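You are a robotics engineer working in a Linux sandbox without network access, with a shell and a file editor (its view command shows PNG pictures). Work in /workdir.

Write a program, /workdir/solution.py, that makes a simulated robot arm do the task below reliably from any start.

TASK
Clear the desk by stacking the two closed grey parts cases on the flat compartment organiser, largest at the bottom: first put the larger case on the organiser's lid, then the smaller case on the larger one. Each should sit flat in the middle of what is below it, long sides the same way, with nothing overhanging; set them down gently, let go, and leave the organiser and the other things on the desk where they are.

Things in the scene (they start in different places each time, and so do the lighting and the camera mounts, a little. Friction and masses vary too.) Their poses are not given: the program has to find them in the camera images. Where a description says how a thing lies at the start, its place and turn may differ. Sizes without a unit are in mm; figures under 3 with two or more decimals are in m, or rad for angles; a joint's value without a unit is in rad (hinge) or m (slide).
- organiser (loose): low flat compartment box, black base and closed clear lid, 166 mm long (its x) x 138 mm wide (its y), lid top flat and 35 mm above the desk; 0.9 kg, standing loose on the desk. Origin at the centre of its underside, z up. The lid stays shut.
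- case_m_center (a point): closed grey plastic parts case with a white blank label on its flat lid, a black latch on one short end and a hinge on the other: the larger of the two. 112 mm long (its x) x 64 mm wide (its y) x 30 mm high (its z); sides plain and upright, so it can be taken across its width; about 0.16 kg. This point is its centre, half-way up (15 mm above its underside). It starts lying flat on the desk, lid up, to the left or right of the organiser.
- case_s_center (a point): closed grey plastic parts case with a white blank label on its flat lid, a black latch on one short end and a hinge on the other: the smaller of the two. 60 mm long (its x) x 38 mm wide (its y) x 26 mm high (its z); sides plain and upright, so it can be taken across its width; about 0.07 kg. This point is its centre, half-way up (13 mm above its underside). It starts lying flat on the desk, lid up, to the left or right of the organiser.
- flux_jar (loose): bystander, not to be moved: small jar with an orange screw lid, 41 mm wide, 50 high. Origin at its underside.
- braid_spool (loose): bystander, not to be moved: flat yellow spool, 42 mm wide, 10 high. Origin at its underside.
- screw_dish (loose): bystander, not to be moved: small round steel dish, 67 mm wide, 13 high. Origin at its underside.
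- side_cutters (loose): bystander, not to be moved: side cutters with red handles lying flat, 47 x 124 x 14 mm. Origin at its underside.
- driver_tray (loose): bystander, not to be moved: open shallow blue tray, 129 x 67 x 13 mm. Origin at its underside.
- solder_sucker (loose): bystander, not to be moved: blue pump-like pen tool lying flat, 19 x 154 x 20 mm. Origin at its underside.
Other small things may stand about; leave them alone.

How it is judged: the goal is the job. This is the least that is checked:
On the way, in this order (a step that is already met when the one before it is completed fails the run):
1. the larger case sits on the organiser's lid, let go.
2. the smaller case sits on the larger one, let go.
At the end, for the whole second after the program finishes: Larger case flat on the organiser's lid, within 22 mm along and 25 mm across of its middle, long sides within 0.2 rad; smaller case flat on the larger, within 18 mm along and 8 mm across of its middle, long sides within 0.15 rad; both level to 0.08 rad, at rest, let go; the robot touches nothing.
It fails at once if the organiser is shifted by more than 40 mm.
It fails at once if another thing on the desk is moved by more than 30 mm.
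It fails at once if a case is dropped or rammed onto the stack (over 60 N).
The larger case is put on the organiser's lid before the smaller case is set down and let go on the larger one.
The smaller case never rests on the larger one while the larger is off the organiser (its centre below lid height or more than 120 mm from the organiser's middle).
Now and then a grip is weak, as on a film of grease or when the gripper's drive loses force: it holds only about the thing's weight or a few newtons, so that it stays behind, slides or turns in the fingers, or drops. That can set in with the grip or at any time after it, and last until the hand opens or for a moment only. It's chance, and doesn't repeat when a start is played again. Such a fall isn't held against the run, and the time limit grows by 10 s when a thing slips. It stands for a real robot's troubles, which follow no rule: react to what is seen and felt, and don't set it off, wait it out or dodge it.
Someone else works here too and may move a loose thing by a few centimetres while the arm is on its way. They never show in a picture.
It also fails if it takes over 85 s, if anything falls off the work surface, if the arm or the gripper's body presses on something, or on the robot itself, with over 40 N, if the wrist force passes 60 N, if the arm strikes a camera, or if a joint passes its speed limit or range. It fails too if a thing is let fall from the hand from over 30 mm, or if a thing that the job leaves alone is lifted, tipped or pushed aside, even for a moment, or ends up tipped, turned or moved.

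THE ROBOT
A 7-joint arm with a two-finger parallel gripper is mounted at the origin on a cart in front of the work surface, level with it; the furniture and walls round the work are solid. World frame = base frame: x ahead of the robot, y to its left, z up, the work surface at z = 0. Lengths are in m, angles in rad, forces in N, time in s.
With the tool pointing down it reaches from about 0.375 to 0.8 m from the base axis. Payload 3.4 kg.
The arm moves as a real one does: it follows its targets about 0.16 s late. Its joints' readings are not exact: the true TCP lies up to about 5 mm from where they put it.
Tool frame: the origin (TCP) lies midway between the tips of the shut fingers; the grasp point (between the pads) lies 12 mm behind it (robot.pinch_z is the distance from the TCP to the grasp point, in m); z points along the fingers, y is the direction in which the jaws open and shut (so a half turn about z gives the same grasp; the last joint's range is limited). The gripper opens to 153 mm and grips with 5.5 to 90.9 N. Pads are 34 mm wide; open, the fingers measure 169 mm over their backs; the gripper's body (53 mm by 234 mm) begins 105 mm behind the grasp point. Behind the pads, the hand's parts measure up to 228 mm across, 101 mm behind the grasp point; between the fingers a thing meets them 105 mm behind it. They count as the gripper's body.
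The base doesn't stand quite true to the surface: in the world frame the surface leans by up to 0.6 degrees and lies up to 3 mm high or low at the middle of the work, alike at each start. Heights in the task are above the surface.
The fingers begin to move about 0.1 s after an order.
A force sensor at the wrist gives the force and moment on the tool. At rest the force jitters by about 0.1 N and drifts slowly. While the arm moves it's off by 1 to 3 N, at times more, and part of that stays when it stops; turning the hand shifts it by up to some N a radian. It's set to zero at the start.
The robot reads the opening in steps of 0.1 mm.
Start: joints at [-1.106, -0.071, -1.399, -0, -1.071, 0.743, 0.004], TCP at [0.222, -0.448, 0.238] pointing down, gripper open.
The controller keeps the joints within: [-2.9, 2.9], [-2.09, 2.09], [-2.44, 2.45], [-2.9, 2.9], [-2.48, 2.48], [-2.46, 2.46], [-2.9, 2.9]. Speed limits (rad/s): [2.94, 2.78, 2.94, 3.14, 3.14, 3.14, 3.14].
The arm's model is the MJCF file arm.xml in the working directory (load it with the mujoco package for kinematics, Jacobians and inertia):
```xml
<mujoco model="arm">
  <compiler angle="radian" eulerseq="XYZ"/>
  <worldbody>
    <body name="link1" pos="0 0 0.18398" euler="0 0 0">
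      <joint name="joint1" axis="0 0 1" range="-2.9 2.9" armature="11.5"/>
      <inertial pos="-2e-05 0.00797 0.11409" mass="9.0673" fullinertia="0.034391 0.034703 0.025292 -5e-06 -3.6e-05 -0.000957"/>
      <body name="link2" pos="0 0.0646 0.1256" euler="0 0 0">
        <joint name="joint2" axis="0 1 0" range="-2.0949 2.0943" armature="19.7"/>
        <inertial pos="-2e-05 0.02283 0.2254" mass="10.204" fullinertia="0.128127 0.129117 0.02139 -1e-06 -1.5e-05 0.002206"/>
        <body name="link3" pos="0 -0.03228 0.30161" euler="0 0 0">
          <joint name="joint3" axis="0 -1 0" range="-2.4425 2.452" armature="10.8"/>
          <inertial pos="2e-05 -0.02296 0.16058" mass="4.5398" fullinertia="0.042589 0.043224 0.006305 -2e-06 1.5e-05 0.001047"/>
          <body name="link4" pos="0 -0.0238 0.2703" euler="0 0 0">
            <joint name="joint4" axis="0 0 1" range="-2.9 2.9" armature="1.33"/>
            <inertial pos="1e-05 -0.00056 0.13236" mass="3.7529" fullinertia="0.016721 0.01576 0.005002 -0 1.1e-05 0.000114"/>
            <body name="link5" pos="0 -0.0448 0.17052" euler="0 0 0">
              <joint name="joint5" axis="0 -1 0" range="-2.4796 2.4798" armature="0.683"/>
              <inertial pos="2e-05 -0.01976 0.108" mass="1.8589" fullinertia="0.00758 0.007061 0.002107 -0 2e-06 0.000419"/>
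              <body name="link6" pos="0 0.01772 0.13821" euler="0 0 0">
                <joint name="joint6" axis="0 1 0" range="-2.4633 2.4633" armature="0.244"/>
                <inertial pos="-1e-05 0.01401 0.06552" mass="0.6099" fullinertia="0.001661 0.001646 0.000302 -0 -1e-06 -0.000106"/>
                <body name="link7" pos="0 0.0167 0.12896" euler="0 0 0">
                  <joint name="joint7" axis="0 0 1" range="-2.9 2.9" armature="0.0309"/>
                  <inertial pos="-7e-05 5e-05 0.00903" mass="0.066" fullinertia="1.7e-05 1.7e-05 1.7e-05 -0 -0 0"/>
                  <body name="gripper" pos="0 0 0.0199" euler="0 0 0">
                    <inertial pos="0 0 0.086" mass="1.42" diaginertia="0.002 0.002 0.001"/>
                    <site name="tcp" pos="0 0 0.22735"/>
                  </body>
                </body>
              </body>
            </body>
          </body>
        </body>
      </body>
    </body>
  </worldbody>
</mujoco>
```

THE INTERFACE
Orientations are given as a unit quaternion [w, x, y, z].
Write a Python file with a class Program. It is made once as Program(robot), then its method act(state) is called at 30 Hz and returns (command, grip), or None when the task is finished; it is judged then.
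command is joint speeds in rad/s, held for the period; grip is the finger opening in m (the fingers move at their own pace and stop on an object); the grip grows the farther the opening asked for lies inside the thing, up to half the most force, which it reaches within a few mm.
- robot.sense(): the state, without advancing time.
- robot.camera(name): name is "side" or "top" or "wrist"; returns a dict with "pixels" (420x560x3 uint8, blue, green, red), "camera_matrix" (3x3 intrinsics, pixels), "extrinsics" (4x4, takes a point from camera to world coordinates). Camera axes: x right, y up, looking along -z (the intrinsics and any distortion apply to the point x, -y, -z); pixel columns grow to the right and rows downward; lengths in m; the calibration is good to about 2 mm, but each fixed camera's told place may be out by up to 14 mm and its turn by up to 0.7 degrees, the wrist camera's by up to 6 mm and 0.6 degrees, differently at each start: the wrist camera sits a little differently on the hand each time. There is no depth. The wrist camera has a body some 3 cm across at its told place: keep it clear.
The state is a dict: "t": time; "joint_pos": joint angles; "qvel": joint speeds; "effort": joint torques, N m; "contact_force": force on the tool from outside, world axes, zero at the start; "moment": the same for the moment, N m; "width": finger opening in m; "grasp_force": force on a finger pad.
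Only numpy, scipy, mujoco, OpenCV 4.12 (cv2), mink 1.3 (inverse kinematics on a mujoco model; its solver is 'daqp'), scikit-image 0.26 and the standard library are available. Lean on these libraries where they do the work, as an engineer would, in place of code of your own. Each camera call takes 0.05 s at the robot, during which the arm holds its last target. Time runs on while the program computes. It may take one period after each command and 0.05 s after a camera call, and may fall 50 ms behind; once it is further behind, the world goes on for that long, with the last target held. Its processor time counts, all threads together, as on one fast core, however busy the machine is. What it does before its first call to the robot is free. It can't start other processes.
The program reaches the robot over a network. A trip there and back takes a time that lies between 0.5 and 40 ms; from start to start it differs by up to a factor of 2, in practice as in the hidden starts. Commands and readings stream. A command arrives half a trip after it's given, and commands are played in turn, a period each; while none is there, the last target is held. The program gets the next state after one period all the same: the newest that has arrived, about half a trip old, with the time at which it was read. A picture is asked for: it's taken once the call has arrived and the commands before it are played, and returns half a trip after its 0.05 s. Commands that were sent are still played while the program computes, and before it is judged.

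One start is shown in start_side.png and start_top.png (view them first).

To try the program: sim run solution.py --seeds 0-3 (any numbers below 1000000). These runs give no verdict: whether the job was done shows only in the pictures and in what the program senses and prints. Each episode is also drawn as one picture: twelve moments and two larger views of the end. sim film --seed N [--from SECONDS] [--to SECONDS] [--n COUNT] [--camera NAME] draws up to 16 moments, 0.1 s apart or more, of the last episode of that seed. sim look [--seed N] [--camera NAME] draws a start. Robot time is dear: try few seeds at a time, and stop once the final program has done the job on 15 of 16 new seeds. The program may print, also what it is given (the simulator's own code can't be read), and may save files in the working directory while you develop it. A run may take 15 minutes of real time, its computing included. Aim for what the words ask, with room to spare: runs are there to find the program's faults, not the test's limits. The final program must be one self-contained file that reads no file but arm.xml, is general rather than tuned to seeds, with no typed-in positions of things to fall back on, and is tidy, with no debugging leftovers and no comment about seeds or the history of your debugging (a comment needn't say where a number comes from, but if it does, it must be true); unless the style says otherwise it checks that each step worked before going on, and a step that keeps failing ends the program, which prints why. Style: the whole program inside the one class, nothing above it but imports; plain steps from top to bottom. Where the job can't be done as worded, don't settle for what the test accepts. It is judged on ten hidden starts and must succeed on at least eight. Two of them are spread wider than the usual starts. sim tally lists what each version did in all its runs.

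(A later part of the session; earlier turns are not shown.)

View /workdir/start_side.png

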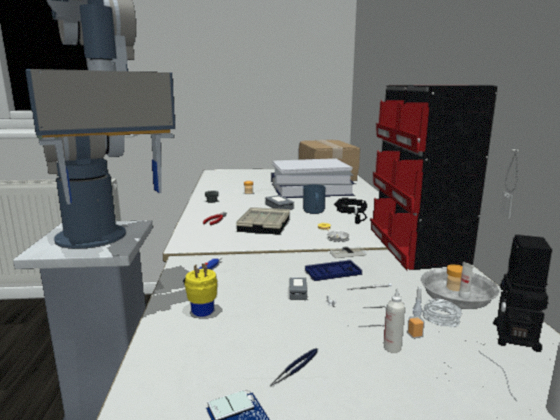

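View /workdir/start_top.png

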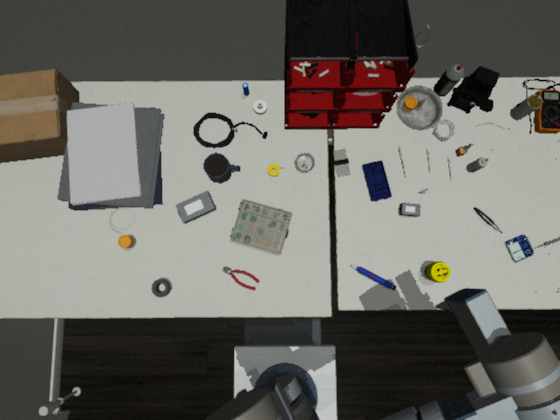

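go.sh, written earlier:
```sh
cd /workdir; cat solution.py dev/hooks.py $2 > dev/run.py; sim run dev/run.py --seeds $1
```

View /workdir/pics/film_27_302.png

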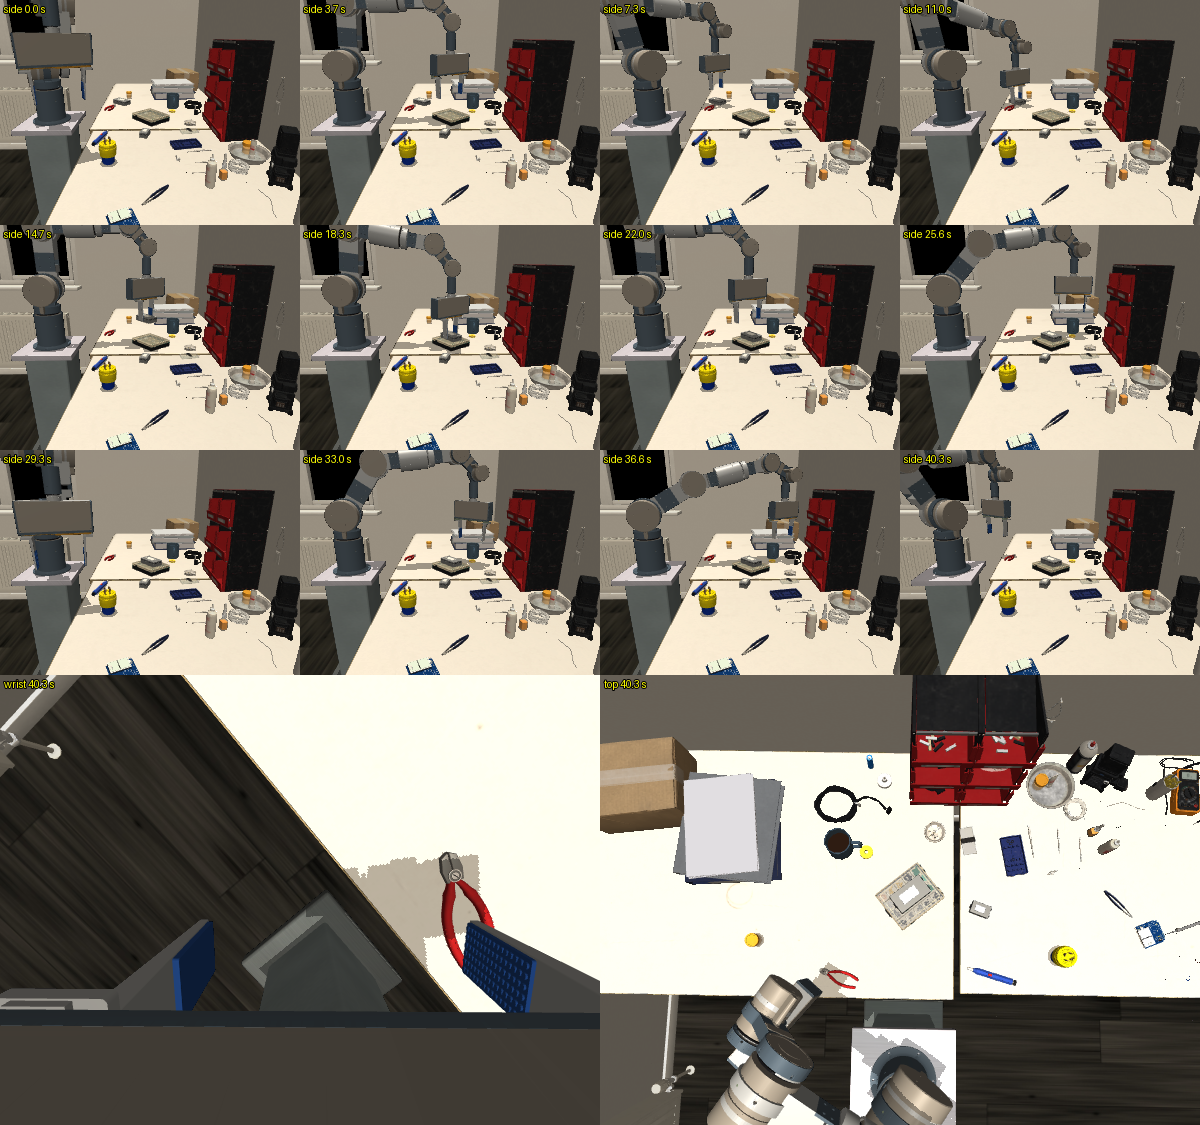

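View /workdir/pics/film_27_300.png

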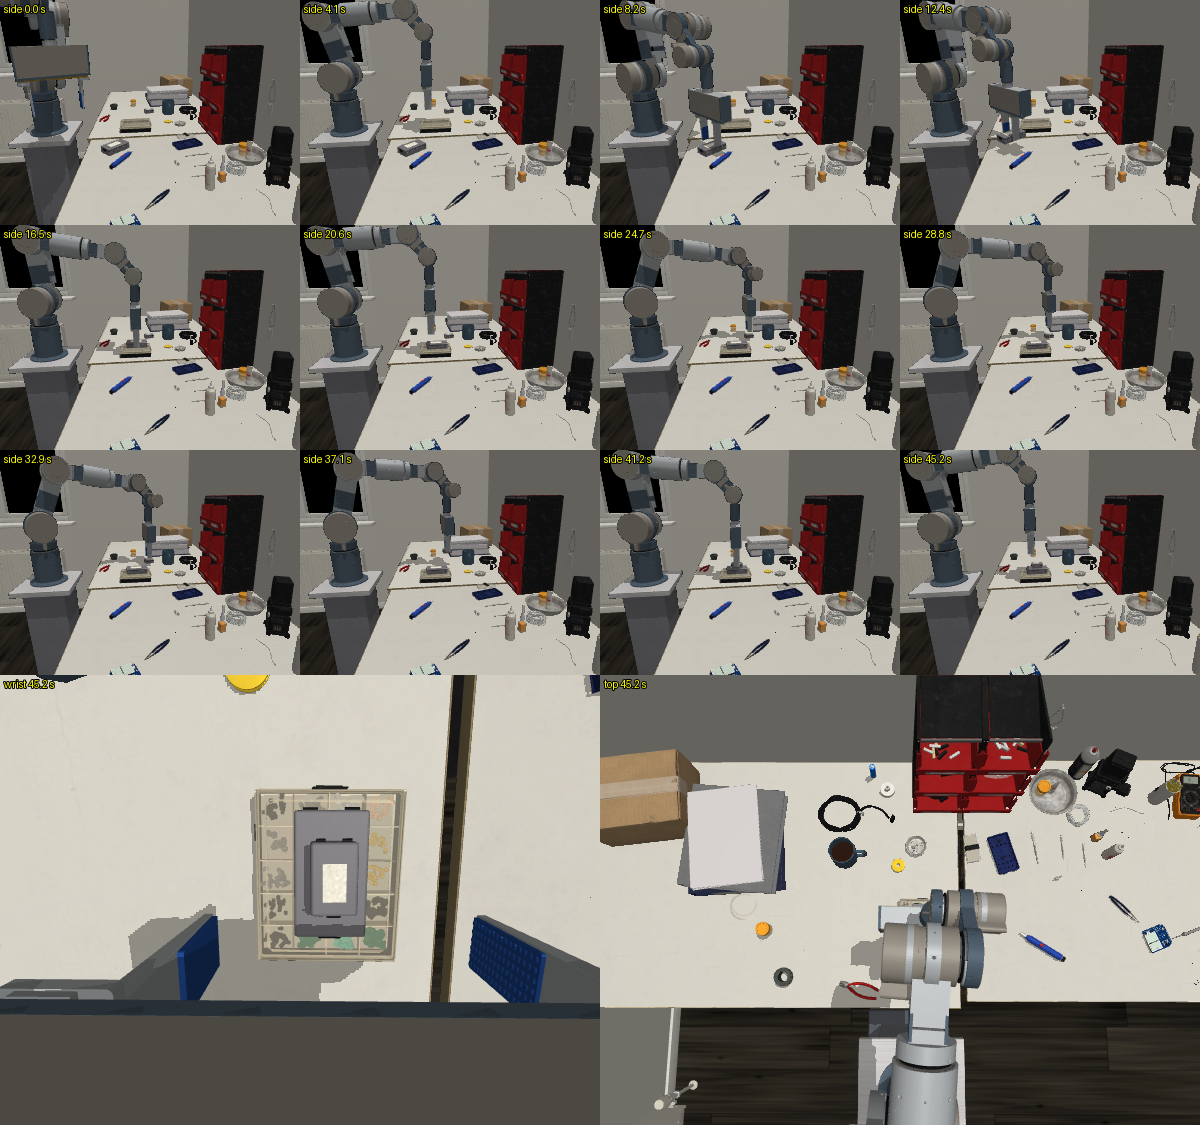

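```bash
cd /workdir && cat dev/top2.py dev/off.py dev/replay.py dev/show.py; ls data | head -50; ls pics | wc -l; sim look --seed 302 --camera top
```

```text
from off import *
c=pickle.load(open(sorted(glob.glob('data/p*.pkl'))[0],'rb'))['top'];p,r=make();R=pickle.load(open('data/R.pkl','rb'));o=[]
for s in range(1,121):
    c['pixels']=cv2.imread(f'data/top/{s}.png');r.c=c;v=p.picture('top');im=c['pixels'].copy()
    for n,k in zip(p.SIZE,('org','m','s')):
        G=p.search(v,n,0,(.5,0),.56,.06);draw(p,v,n,G[0],im)
        d=[np.linalg.norm(g[:2,3]-R[s][k][0][:2]) for g in G[:4]]
        if k!='org' and d[0]>.015: print(s,k,np.round(d,2))
    o.append(cv2.resize(im[130:310,100:480],None,fx=.66,fy=.66,interpolation=cv2.INTER_AREA))
cv2.imwrite('/tmp/m.png',np.vstack([np.hstack(o[i*8:i*8+8]) for i in range(15)]))
import sys,pickle,glob,numpy as np,cv2,time
sys.path.insert(0,'/workdir')
from solution import Program
np.set_printoptions(precision=4,suppress=True,linewidth=200)
class Fake:
    def camera(s,n): return s.c
def make():
    r=Fake();return Program(r),r
def draw(p,view,name,pose,im=None,k=1):
    im=cv2.resize(view['pixels'],None,fx=k,fy=k) if im is None else im
    L,W,H=p.SIZE[name]
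    for l,w,s in [(L,W,0)]:
        q=np.array([[1,1,0],[1,-1,0],[-1,-1,0],[-1,1,0]])*[l/2,w/2,0]+[s,0,0]
        cv2.polylines(im,[np.int32(((p.project(view,p.apply(pose,q))+.5)*k-.5)*16)],True,(0,0,255),1,cv2.LINE_AA,4)
    return im
def load(f):
    h=open(f,'rb');x=pickle.load(h)
    if isinstance(x,dict): return x
    D=dict(shots=[],log=[],looks=[])
    try:
        while 1:
            if x[0]=='mount': D['mount']=x[1]
            else: D[x[0]].append(x[1])
            x=pickle.load(h)
    except Exception: return D
from off import *
# re-run the perception along a logged run, carrying the new estimates forward
for k,f in enumerate(sys.argv[2:]):
    D=load(f);p,r=make();p.mount=D['mount'];print(f)
    n,r.c,p.state=D['shots'][3];p.calibrate_wrist_camera();print('cam',p.camera_error*1e3)
    bf=p.improve;S=[];o=[]
    def b(*a,**k):
        x=bf(*a,**k);S.extend([x[1],x[0]/100]);return x
    p.improve=b;prev=None
    for L in D['looks'][:int(sys.argv[1])]:
        n,r.c,p.state=D['shots'][L['shot']];B=L['before']
        if prev and not B['held']: p.pose[prev]=B['pose'][prev]
        if B['held'] and not prev: p.in_hand=B['in_hand']
        prev=p.held=B['held'];S.clear();t=time.time()
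        if L['kind']=='look':
            a=L['args'][:1]
            if a and L['name'] in p.pose: a=(p.pose[L['name']],)
            ok=p.look(L['name'],*a);T=p.pose.get(L['name'])
        else:
            try: p.look_in_hand();ok=True
            except p.Setback: ok=False
            T=p.in_hand
        print(' ',L['shot'],L['kind'],L['name'][:5],ok,np.round(S,2),*(() if T is None else ((T[:3,3]*1e3).round(1),'%.3f'%p.yaw(T),T[2,:2].round(2) if T[2,2]**2<.999 else '')),'%.2fs'%(time.time()-t))
from off import *
f=sys.argv[1];D=load(f);p,r=make();p.mount=D['mount'];o=[]
for L in D['looks']:
    n,r.c,p.state=D['shots'][L['shot']];p.camera_error=L['before']['camera_error'];v=p.picture('wrist')
    T=L['pose'] if L['kind']=='look' else v['tool']@L['pose']
    im=v['pixels'].copy()
    if T is not None: draw(p,v,L['name'],T,im)
    im=im[:330,60:560].copy()
    cv2.putText(im,'%d %.1f %s %s %.2f'%(L['shot'],p.state['t'],L['kind'],L['name'][:5],L['sup']),(5,20),0,.6,(0,255,0) if L['ok'] else (0,0,255),2);o.append(im)
if len(sys.argv)>2: o=o[int(sys.argv[2]):int(sys.argv[3])]
while len(o)%4:o.append(o[0]*0)
cv2.imwrite('/tmp/m.png',np.vstack([np.hstack(o[i:i+4]) for i in range(0,len(o),4)]))
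R.pkl
p1799217445946441322.pkl
p1799217446103210302.pkl
q1799217797236121313.pkl
r1799218752381129022.pkl
r1799219055088943449.pkl
r1799219055252817709.pkl
r1799219055268202189.pkl
r1799219055368058323.pkl
r1799219534748015779.pkl
r1799219534806677796.pkl
r1799219534814148705.pkl
r1799219756905023218.pkl
r1799219757195054040.pkl
r1799219757243317828.pkl
r1799219757254770767.pkl
r1799219972983045998.pkl
r1799219973032142696.pkl
r1799219973060983804.pkl
r1799219973070239103.pkl
r1799220632236702464.pkl
r1799220735058682375.pkl
r1799220827781373169.pkl
top
40
picture: /workdir/pics/look_134.png
```

```bash
cd /workdir && sed -i 's/^def make():/_pic=Program.picture\ndef _p(s,c):\n    v=_pic(s,c);v["pixels"]=s.robot.c["pixels"];return v\nProgram.picture=_p\ndef make():/' dev/off.py && python - <<'E'
import cv2,numpy as np,glob
im=cv2.imread('pics/look_134.png');print(im.shape)
o=[]
for s in range(1,121):
    a=cv2.imread(f'data/top/{s}.png');d=np.median(a[200:290,150:300].reshape(-1,3),0);o.append((d.sum(),s,d))
o.sort(key=lambda x:x[0])
print(o[:4],o[-10:])
print(np.median(im[200:290,150:300].reshape(-1,3),0))
cv2.imwrite('/tmp/m.png',cv2.resize(im[130:310,200:480],None,fx=4,fy=4,interpolation=cv2.INTER_NEAREST))
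E
bash dev/go.sh 302,300
```

View /tmp/m.png

```text
(420, 560, 3)
[(np.float64(328.0), 20, array([ 97., 113., 118.])), (np.float64(380.0), 23, array([117., 128., 135.])), (np.float64(402.0), 117, array([119., 138., 145.])), (np.float64(409.0), 67, array([127., 138., 144.]))] [(np.float64(557.0), 15, array([184., 186., 187.])), (np.float64(558.0), 16, array([179., 190., 189.])), (np.float64(561.0), 65, array([182., 191., 188.])), (np.float64(562.0), 101, array([181., 189., 192.])), (np.float64(564.0), 82, array([187., 189., 188.])), (np.float64(564.0), 103, array([184., 191., 189.])), (np.float64(567.0), 22, array([184., 191., 192.])), (np.float64(567.0), 39, array([183., 190., 194.])), (np.float64(568.0), 77, array([181., 191., 196.])), (np.float64(569.0), 120, array([186., 192., 191.]))]
[178. 185. 182.]
seed 302: ran (38.34 s, 3.92 s of it while the program computed)
  peaks (forces smoothed over 0.04 s; joint_speed as a share of its limit): {'wrist_N': 8.88, 'joint_speed': 0.58}; upsets: ['case_m was moved 35 mm at 5.0 s']
  printed:
    data/r1799221102584970929.pkl
    3.1 s: the pads are not in sight, so the camera's told place is kept
    cam [0. 0. 0.]
      high carry
      touch 17.7 s, 8.9 mm vs expected
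    19.9 s: the larger case lies 0.2 mm along, -0.2 mm across and -0.008 rad from the middle of the organiser
      22.6 look smaller case False [0.21 0.21]
      24.0 look smaller case False [0.18 0.18]
      27.5 look smaller case False [0.16 0.16]
      32.7 look smaller case False [0.17 0.17]
      34.1 look smaller case False [0.21 0.21]
      36.8 look smaller case False [0.13 0.13]
    36.8 s: giving up: the smaller case is not to be seen lying lid up
seed 300: ran (37.33 s, 3.6 s of it while the program computed)
  peaks (forces smoothed over 0.04 s; joint_speed as a share of its limit): {'wrist_N': 14.06, 'joint_speed': 0.5}; upsets: ['case_m was moved 15 mm at 1.6 s']
  printed:
    data/r1799221102582741219.pkl
    cam [-1.2  4.1  0.4]
      13.8 look organiser True [0.74 0.74] [493.9 -31.6  36.8] -0.003 [ 0. -0.]
      touch 16.7 s, 3.9 mm vs expected
    19.1 s: the larger case lies 2.0 mm along, 0.1 mm across and 0.005 rad from the middle of the organiser
      29.9 look organiser True [0.61 0.61] [493.  -31.7  35.5] -0.009 [ 0. -0.]
      touch 33.1 s, 2.6 mm vs expected
    35.4 s: the smaller case lies 0.3 mm along, -0.8 mm across and 0.001 rad from the middle of the larger case
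    35.4 s: both cases are stacked
seed 300 drawn, picture: /workdir/pics/film_29_300.png
seed 302 drawn, picture: /workdir/pics/film_29_302.png
2 run
```

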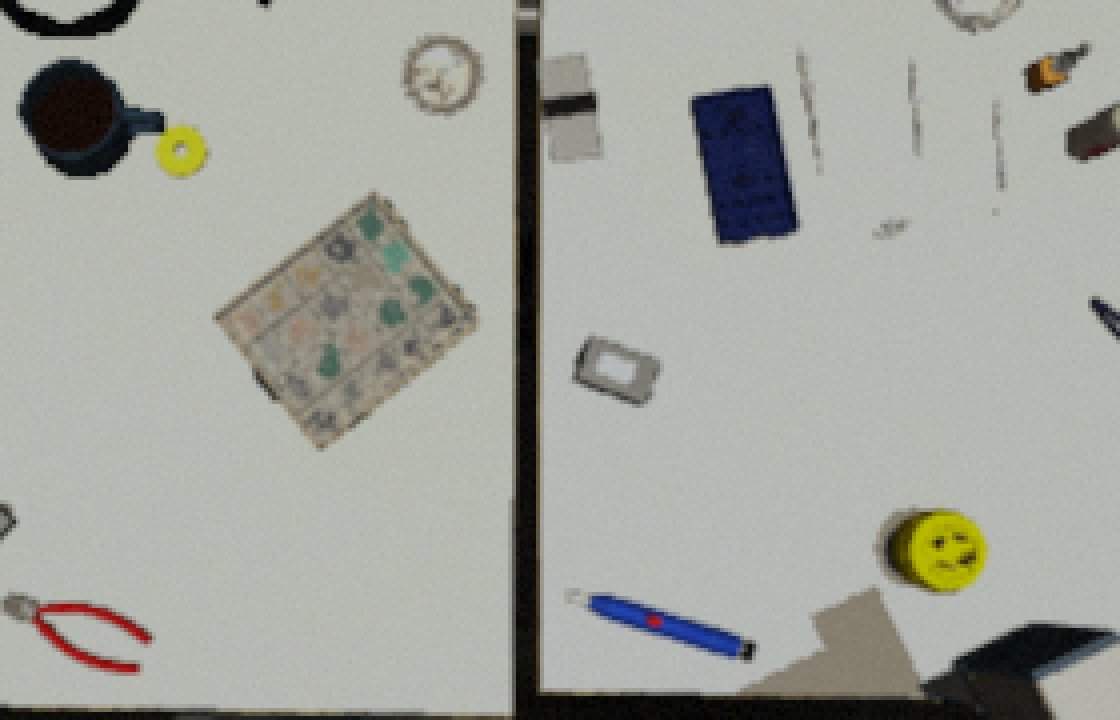

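```bash
cd /workdir && python dev/show.py data/r1799221102584970929.pkl 0 12 && cp /tmp/m.png /tmp/a.png && python dev/show.py data/r1799221102582741219.pkl 0 16 && cp /tmp/m.png /tmp/b.png
```

View /tmp/a.png

View /tmp/b.png

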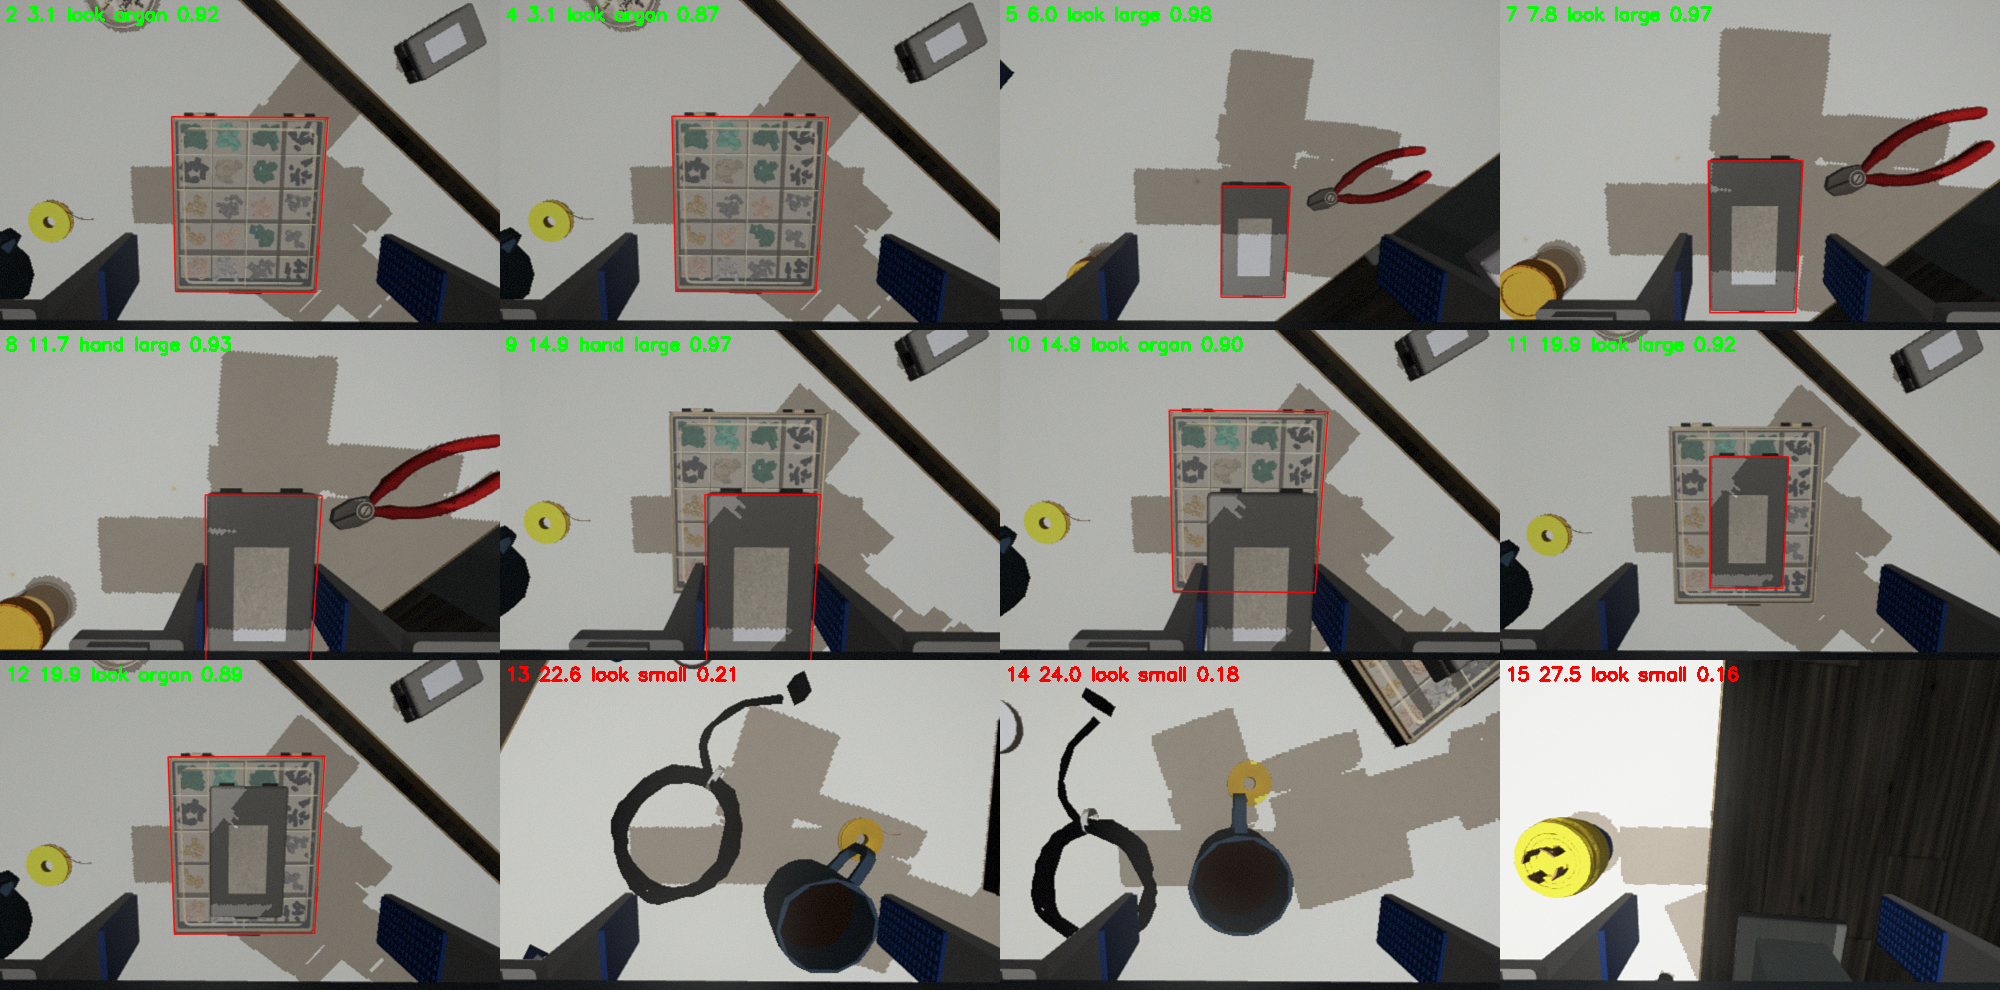

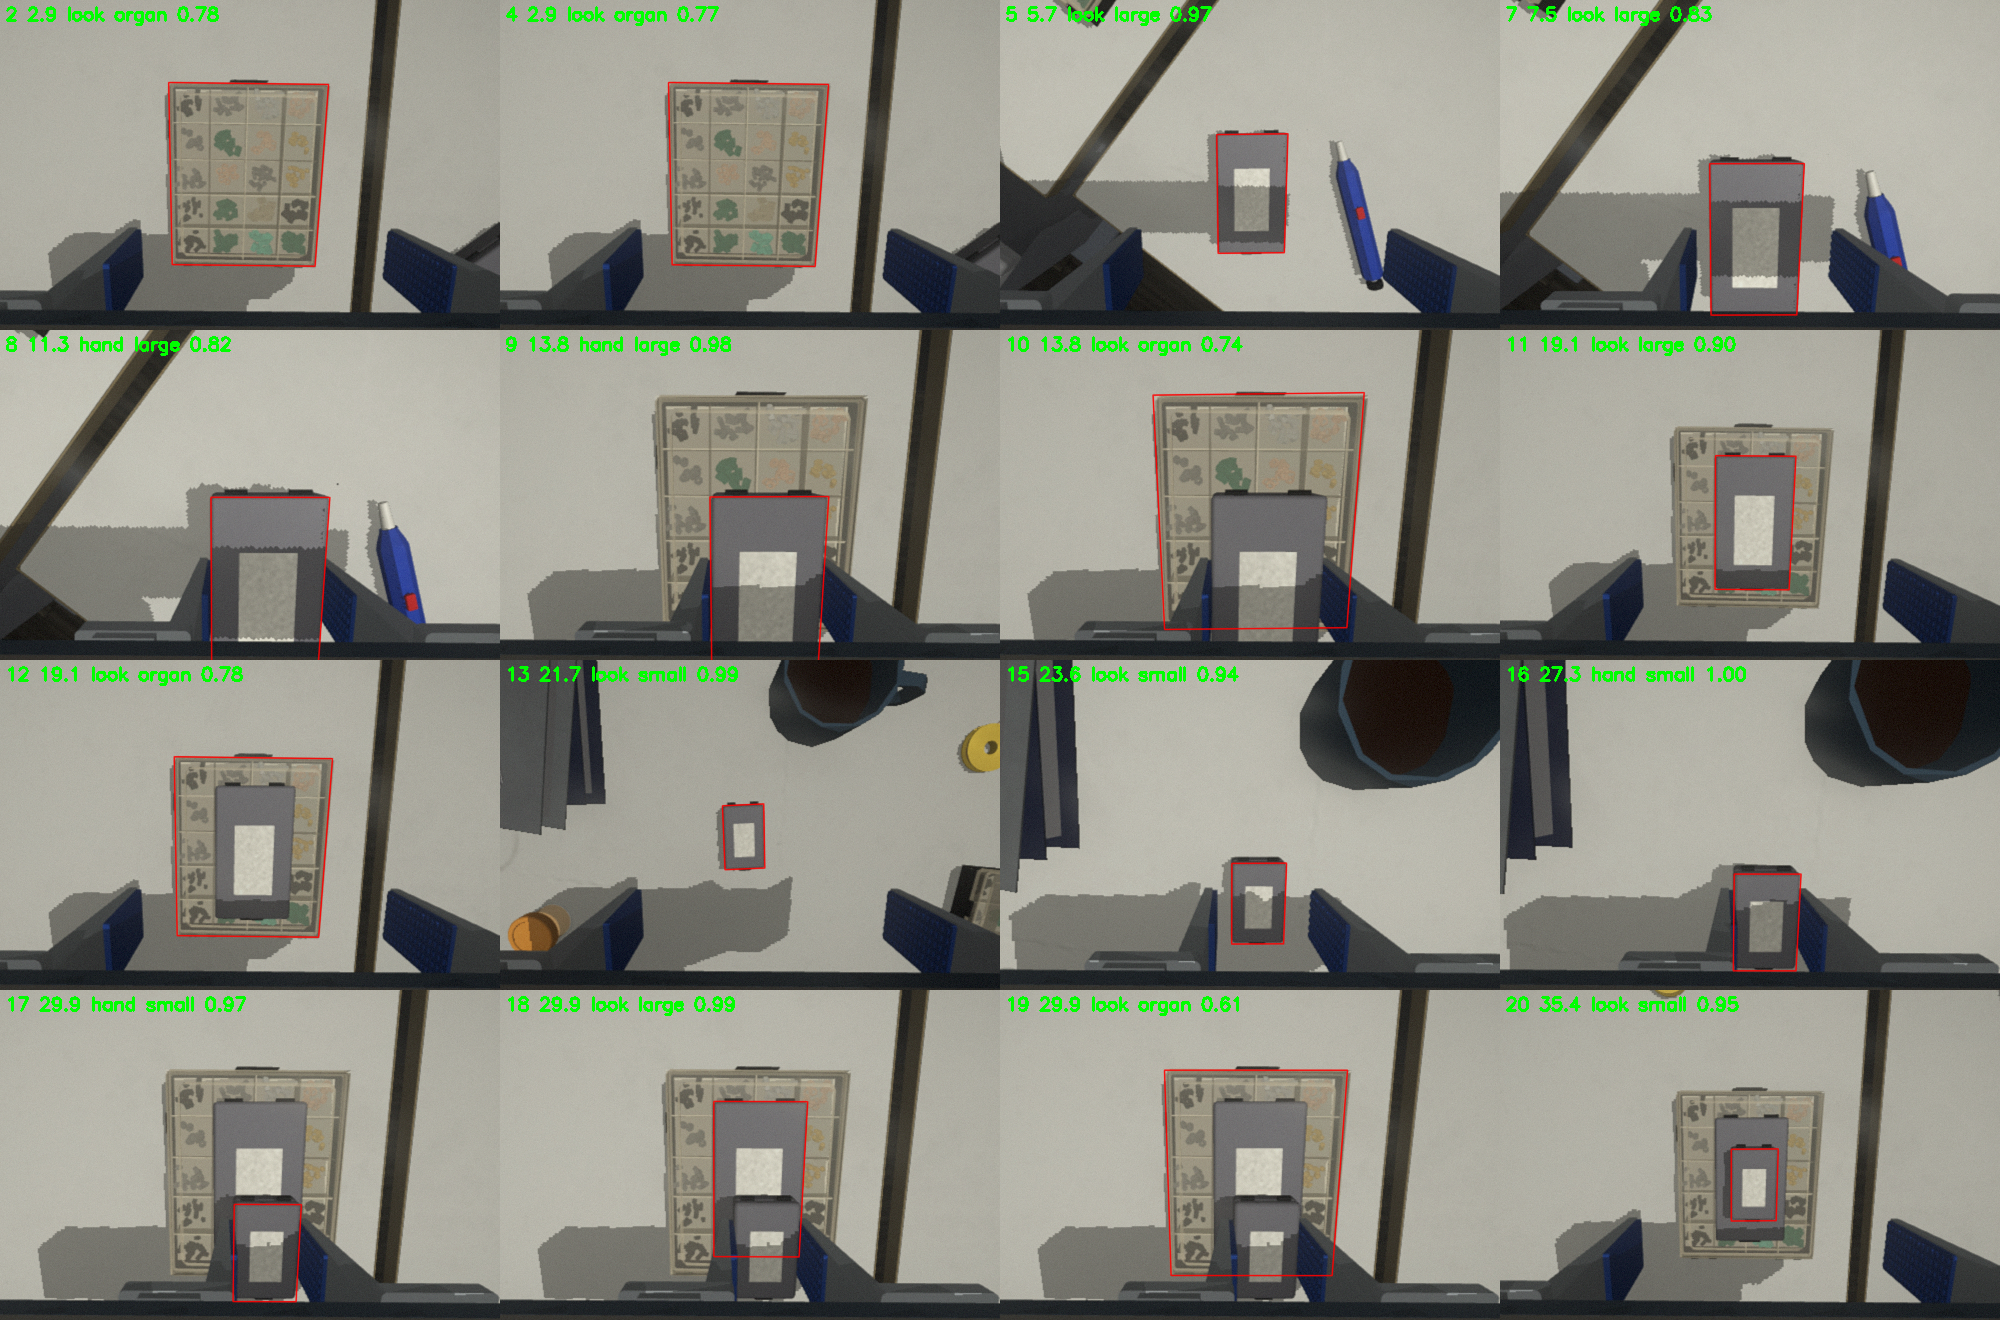

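```bash
cd /workdir && cp pics/look_134.png data/top/302.png && time (for s in $(seq 1000 1199); do f=$(sim look --seed $s --camera top | awk '{print $2}'); mv $f data/top/$s.png; done); ls data/top | wc -l
cat > dev/cal.py <<'E'
from off import *
o=[]
for f in sorted(glob.glob('data/r*.pkl')):
    D=load(f)
    if 'mount' not in D or len(D['shots'])<4: continue
    p,r=make();p.mount=D['mount'];n,r.c,p.state=D['shots'][3]
    if n!='wrist': continue
    v=p.picture('wrist');p.calibrate_wrist_camera();print(f[-12:],(p.camera_error*1e3).round(1))
    w=v['layers'][...,1]
    a=cv2.cvtColor(np.uint8(np.clip(128-w*128,0,255)),cv2.COLOR_GRAY2BGR);a[w<-.35,2]=0
    o.append(np.hstack([v['pixels'][200:330,120:230],a[200:330,120:230],a[200:330,420:530]]))
while len(o)%4:o.append(o[0]*0)
cv2.imwrite('/tmp/m.png',cv2.resize(np.vstack([np.hstack(o[i:i+4]) for i in range(0,len(o),4)]),None,fx=1.4,fy=1.4))
E
python dev/cal.py
```

View /tmp/m.png

```text
321
81129022.pkl [-2.3 -2.7  3.4]
88943449.pkl [-3.5  1.8 -0.8]
52817709.pkl [0.2 0.6 1.1]
68202189.pkl [ 4.7  2.  -4.5]
68058323.pkl [ 1.5  0.3 -5.6]
48015779.pkl [ 4.7  2.  -4.5]
06677796.pkl [-3.5  1.8 -0.8]
14148705.pkl [0.2 0.6 1.1]
05023218.pkl [ 2.2  6.6 -0.3]
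95054040.pkl [ 0.5  3.  -1.7]
43317828.pkl [ 6.5 -2.8 -3.9]
54770767.pkl [-0.   0.6  1.1]
83045998.pkl [ 2.  -1.2 -3.8]
32142696.pkl [-3.3 -1.8 -2.7]
60983804.pkl [-0.2  0.1 -3.4]
70239103.pkl [-0.5  1.1 -7.1]
36702464.pkl [-0.5  1.1 -7.1]
58682375.pkl [ 0.3 -0.3 -2.5]
81373169.pkl [-0.5  1.1 -7.1]
82741219.pkl [-1.2  4.1  0.4]
3.1 s: the pads are not in sight, so the camera's told place is kept
84970929.pkl [0. 0. 0.]

real	8m4.669s
user	0m6.527s
sys	0m1.812s
```

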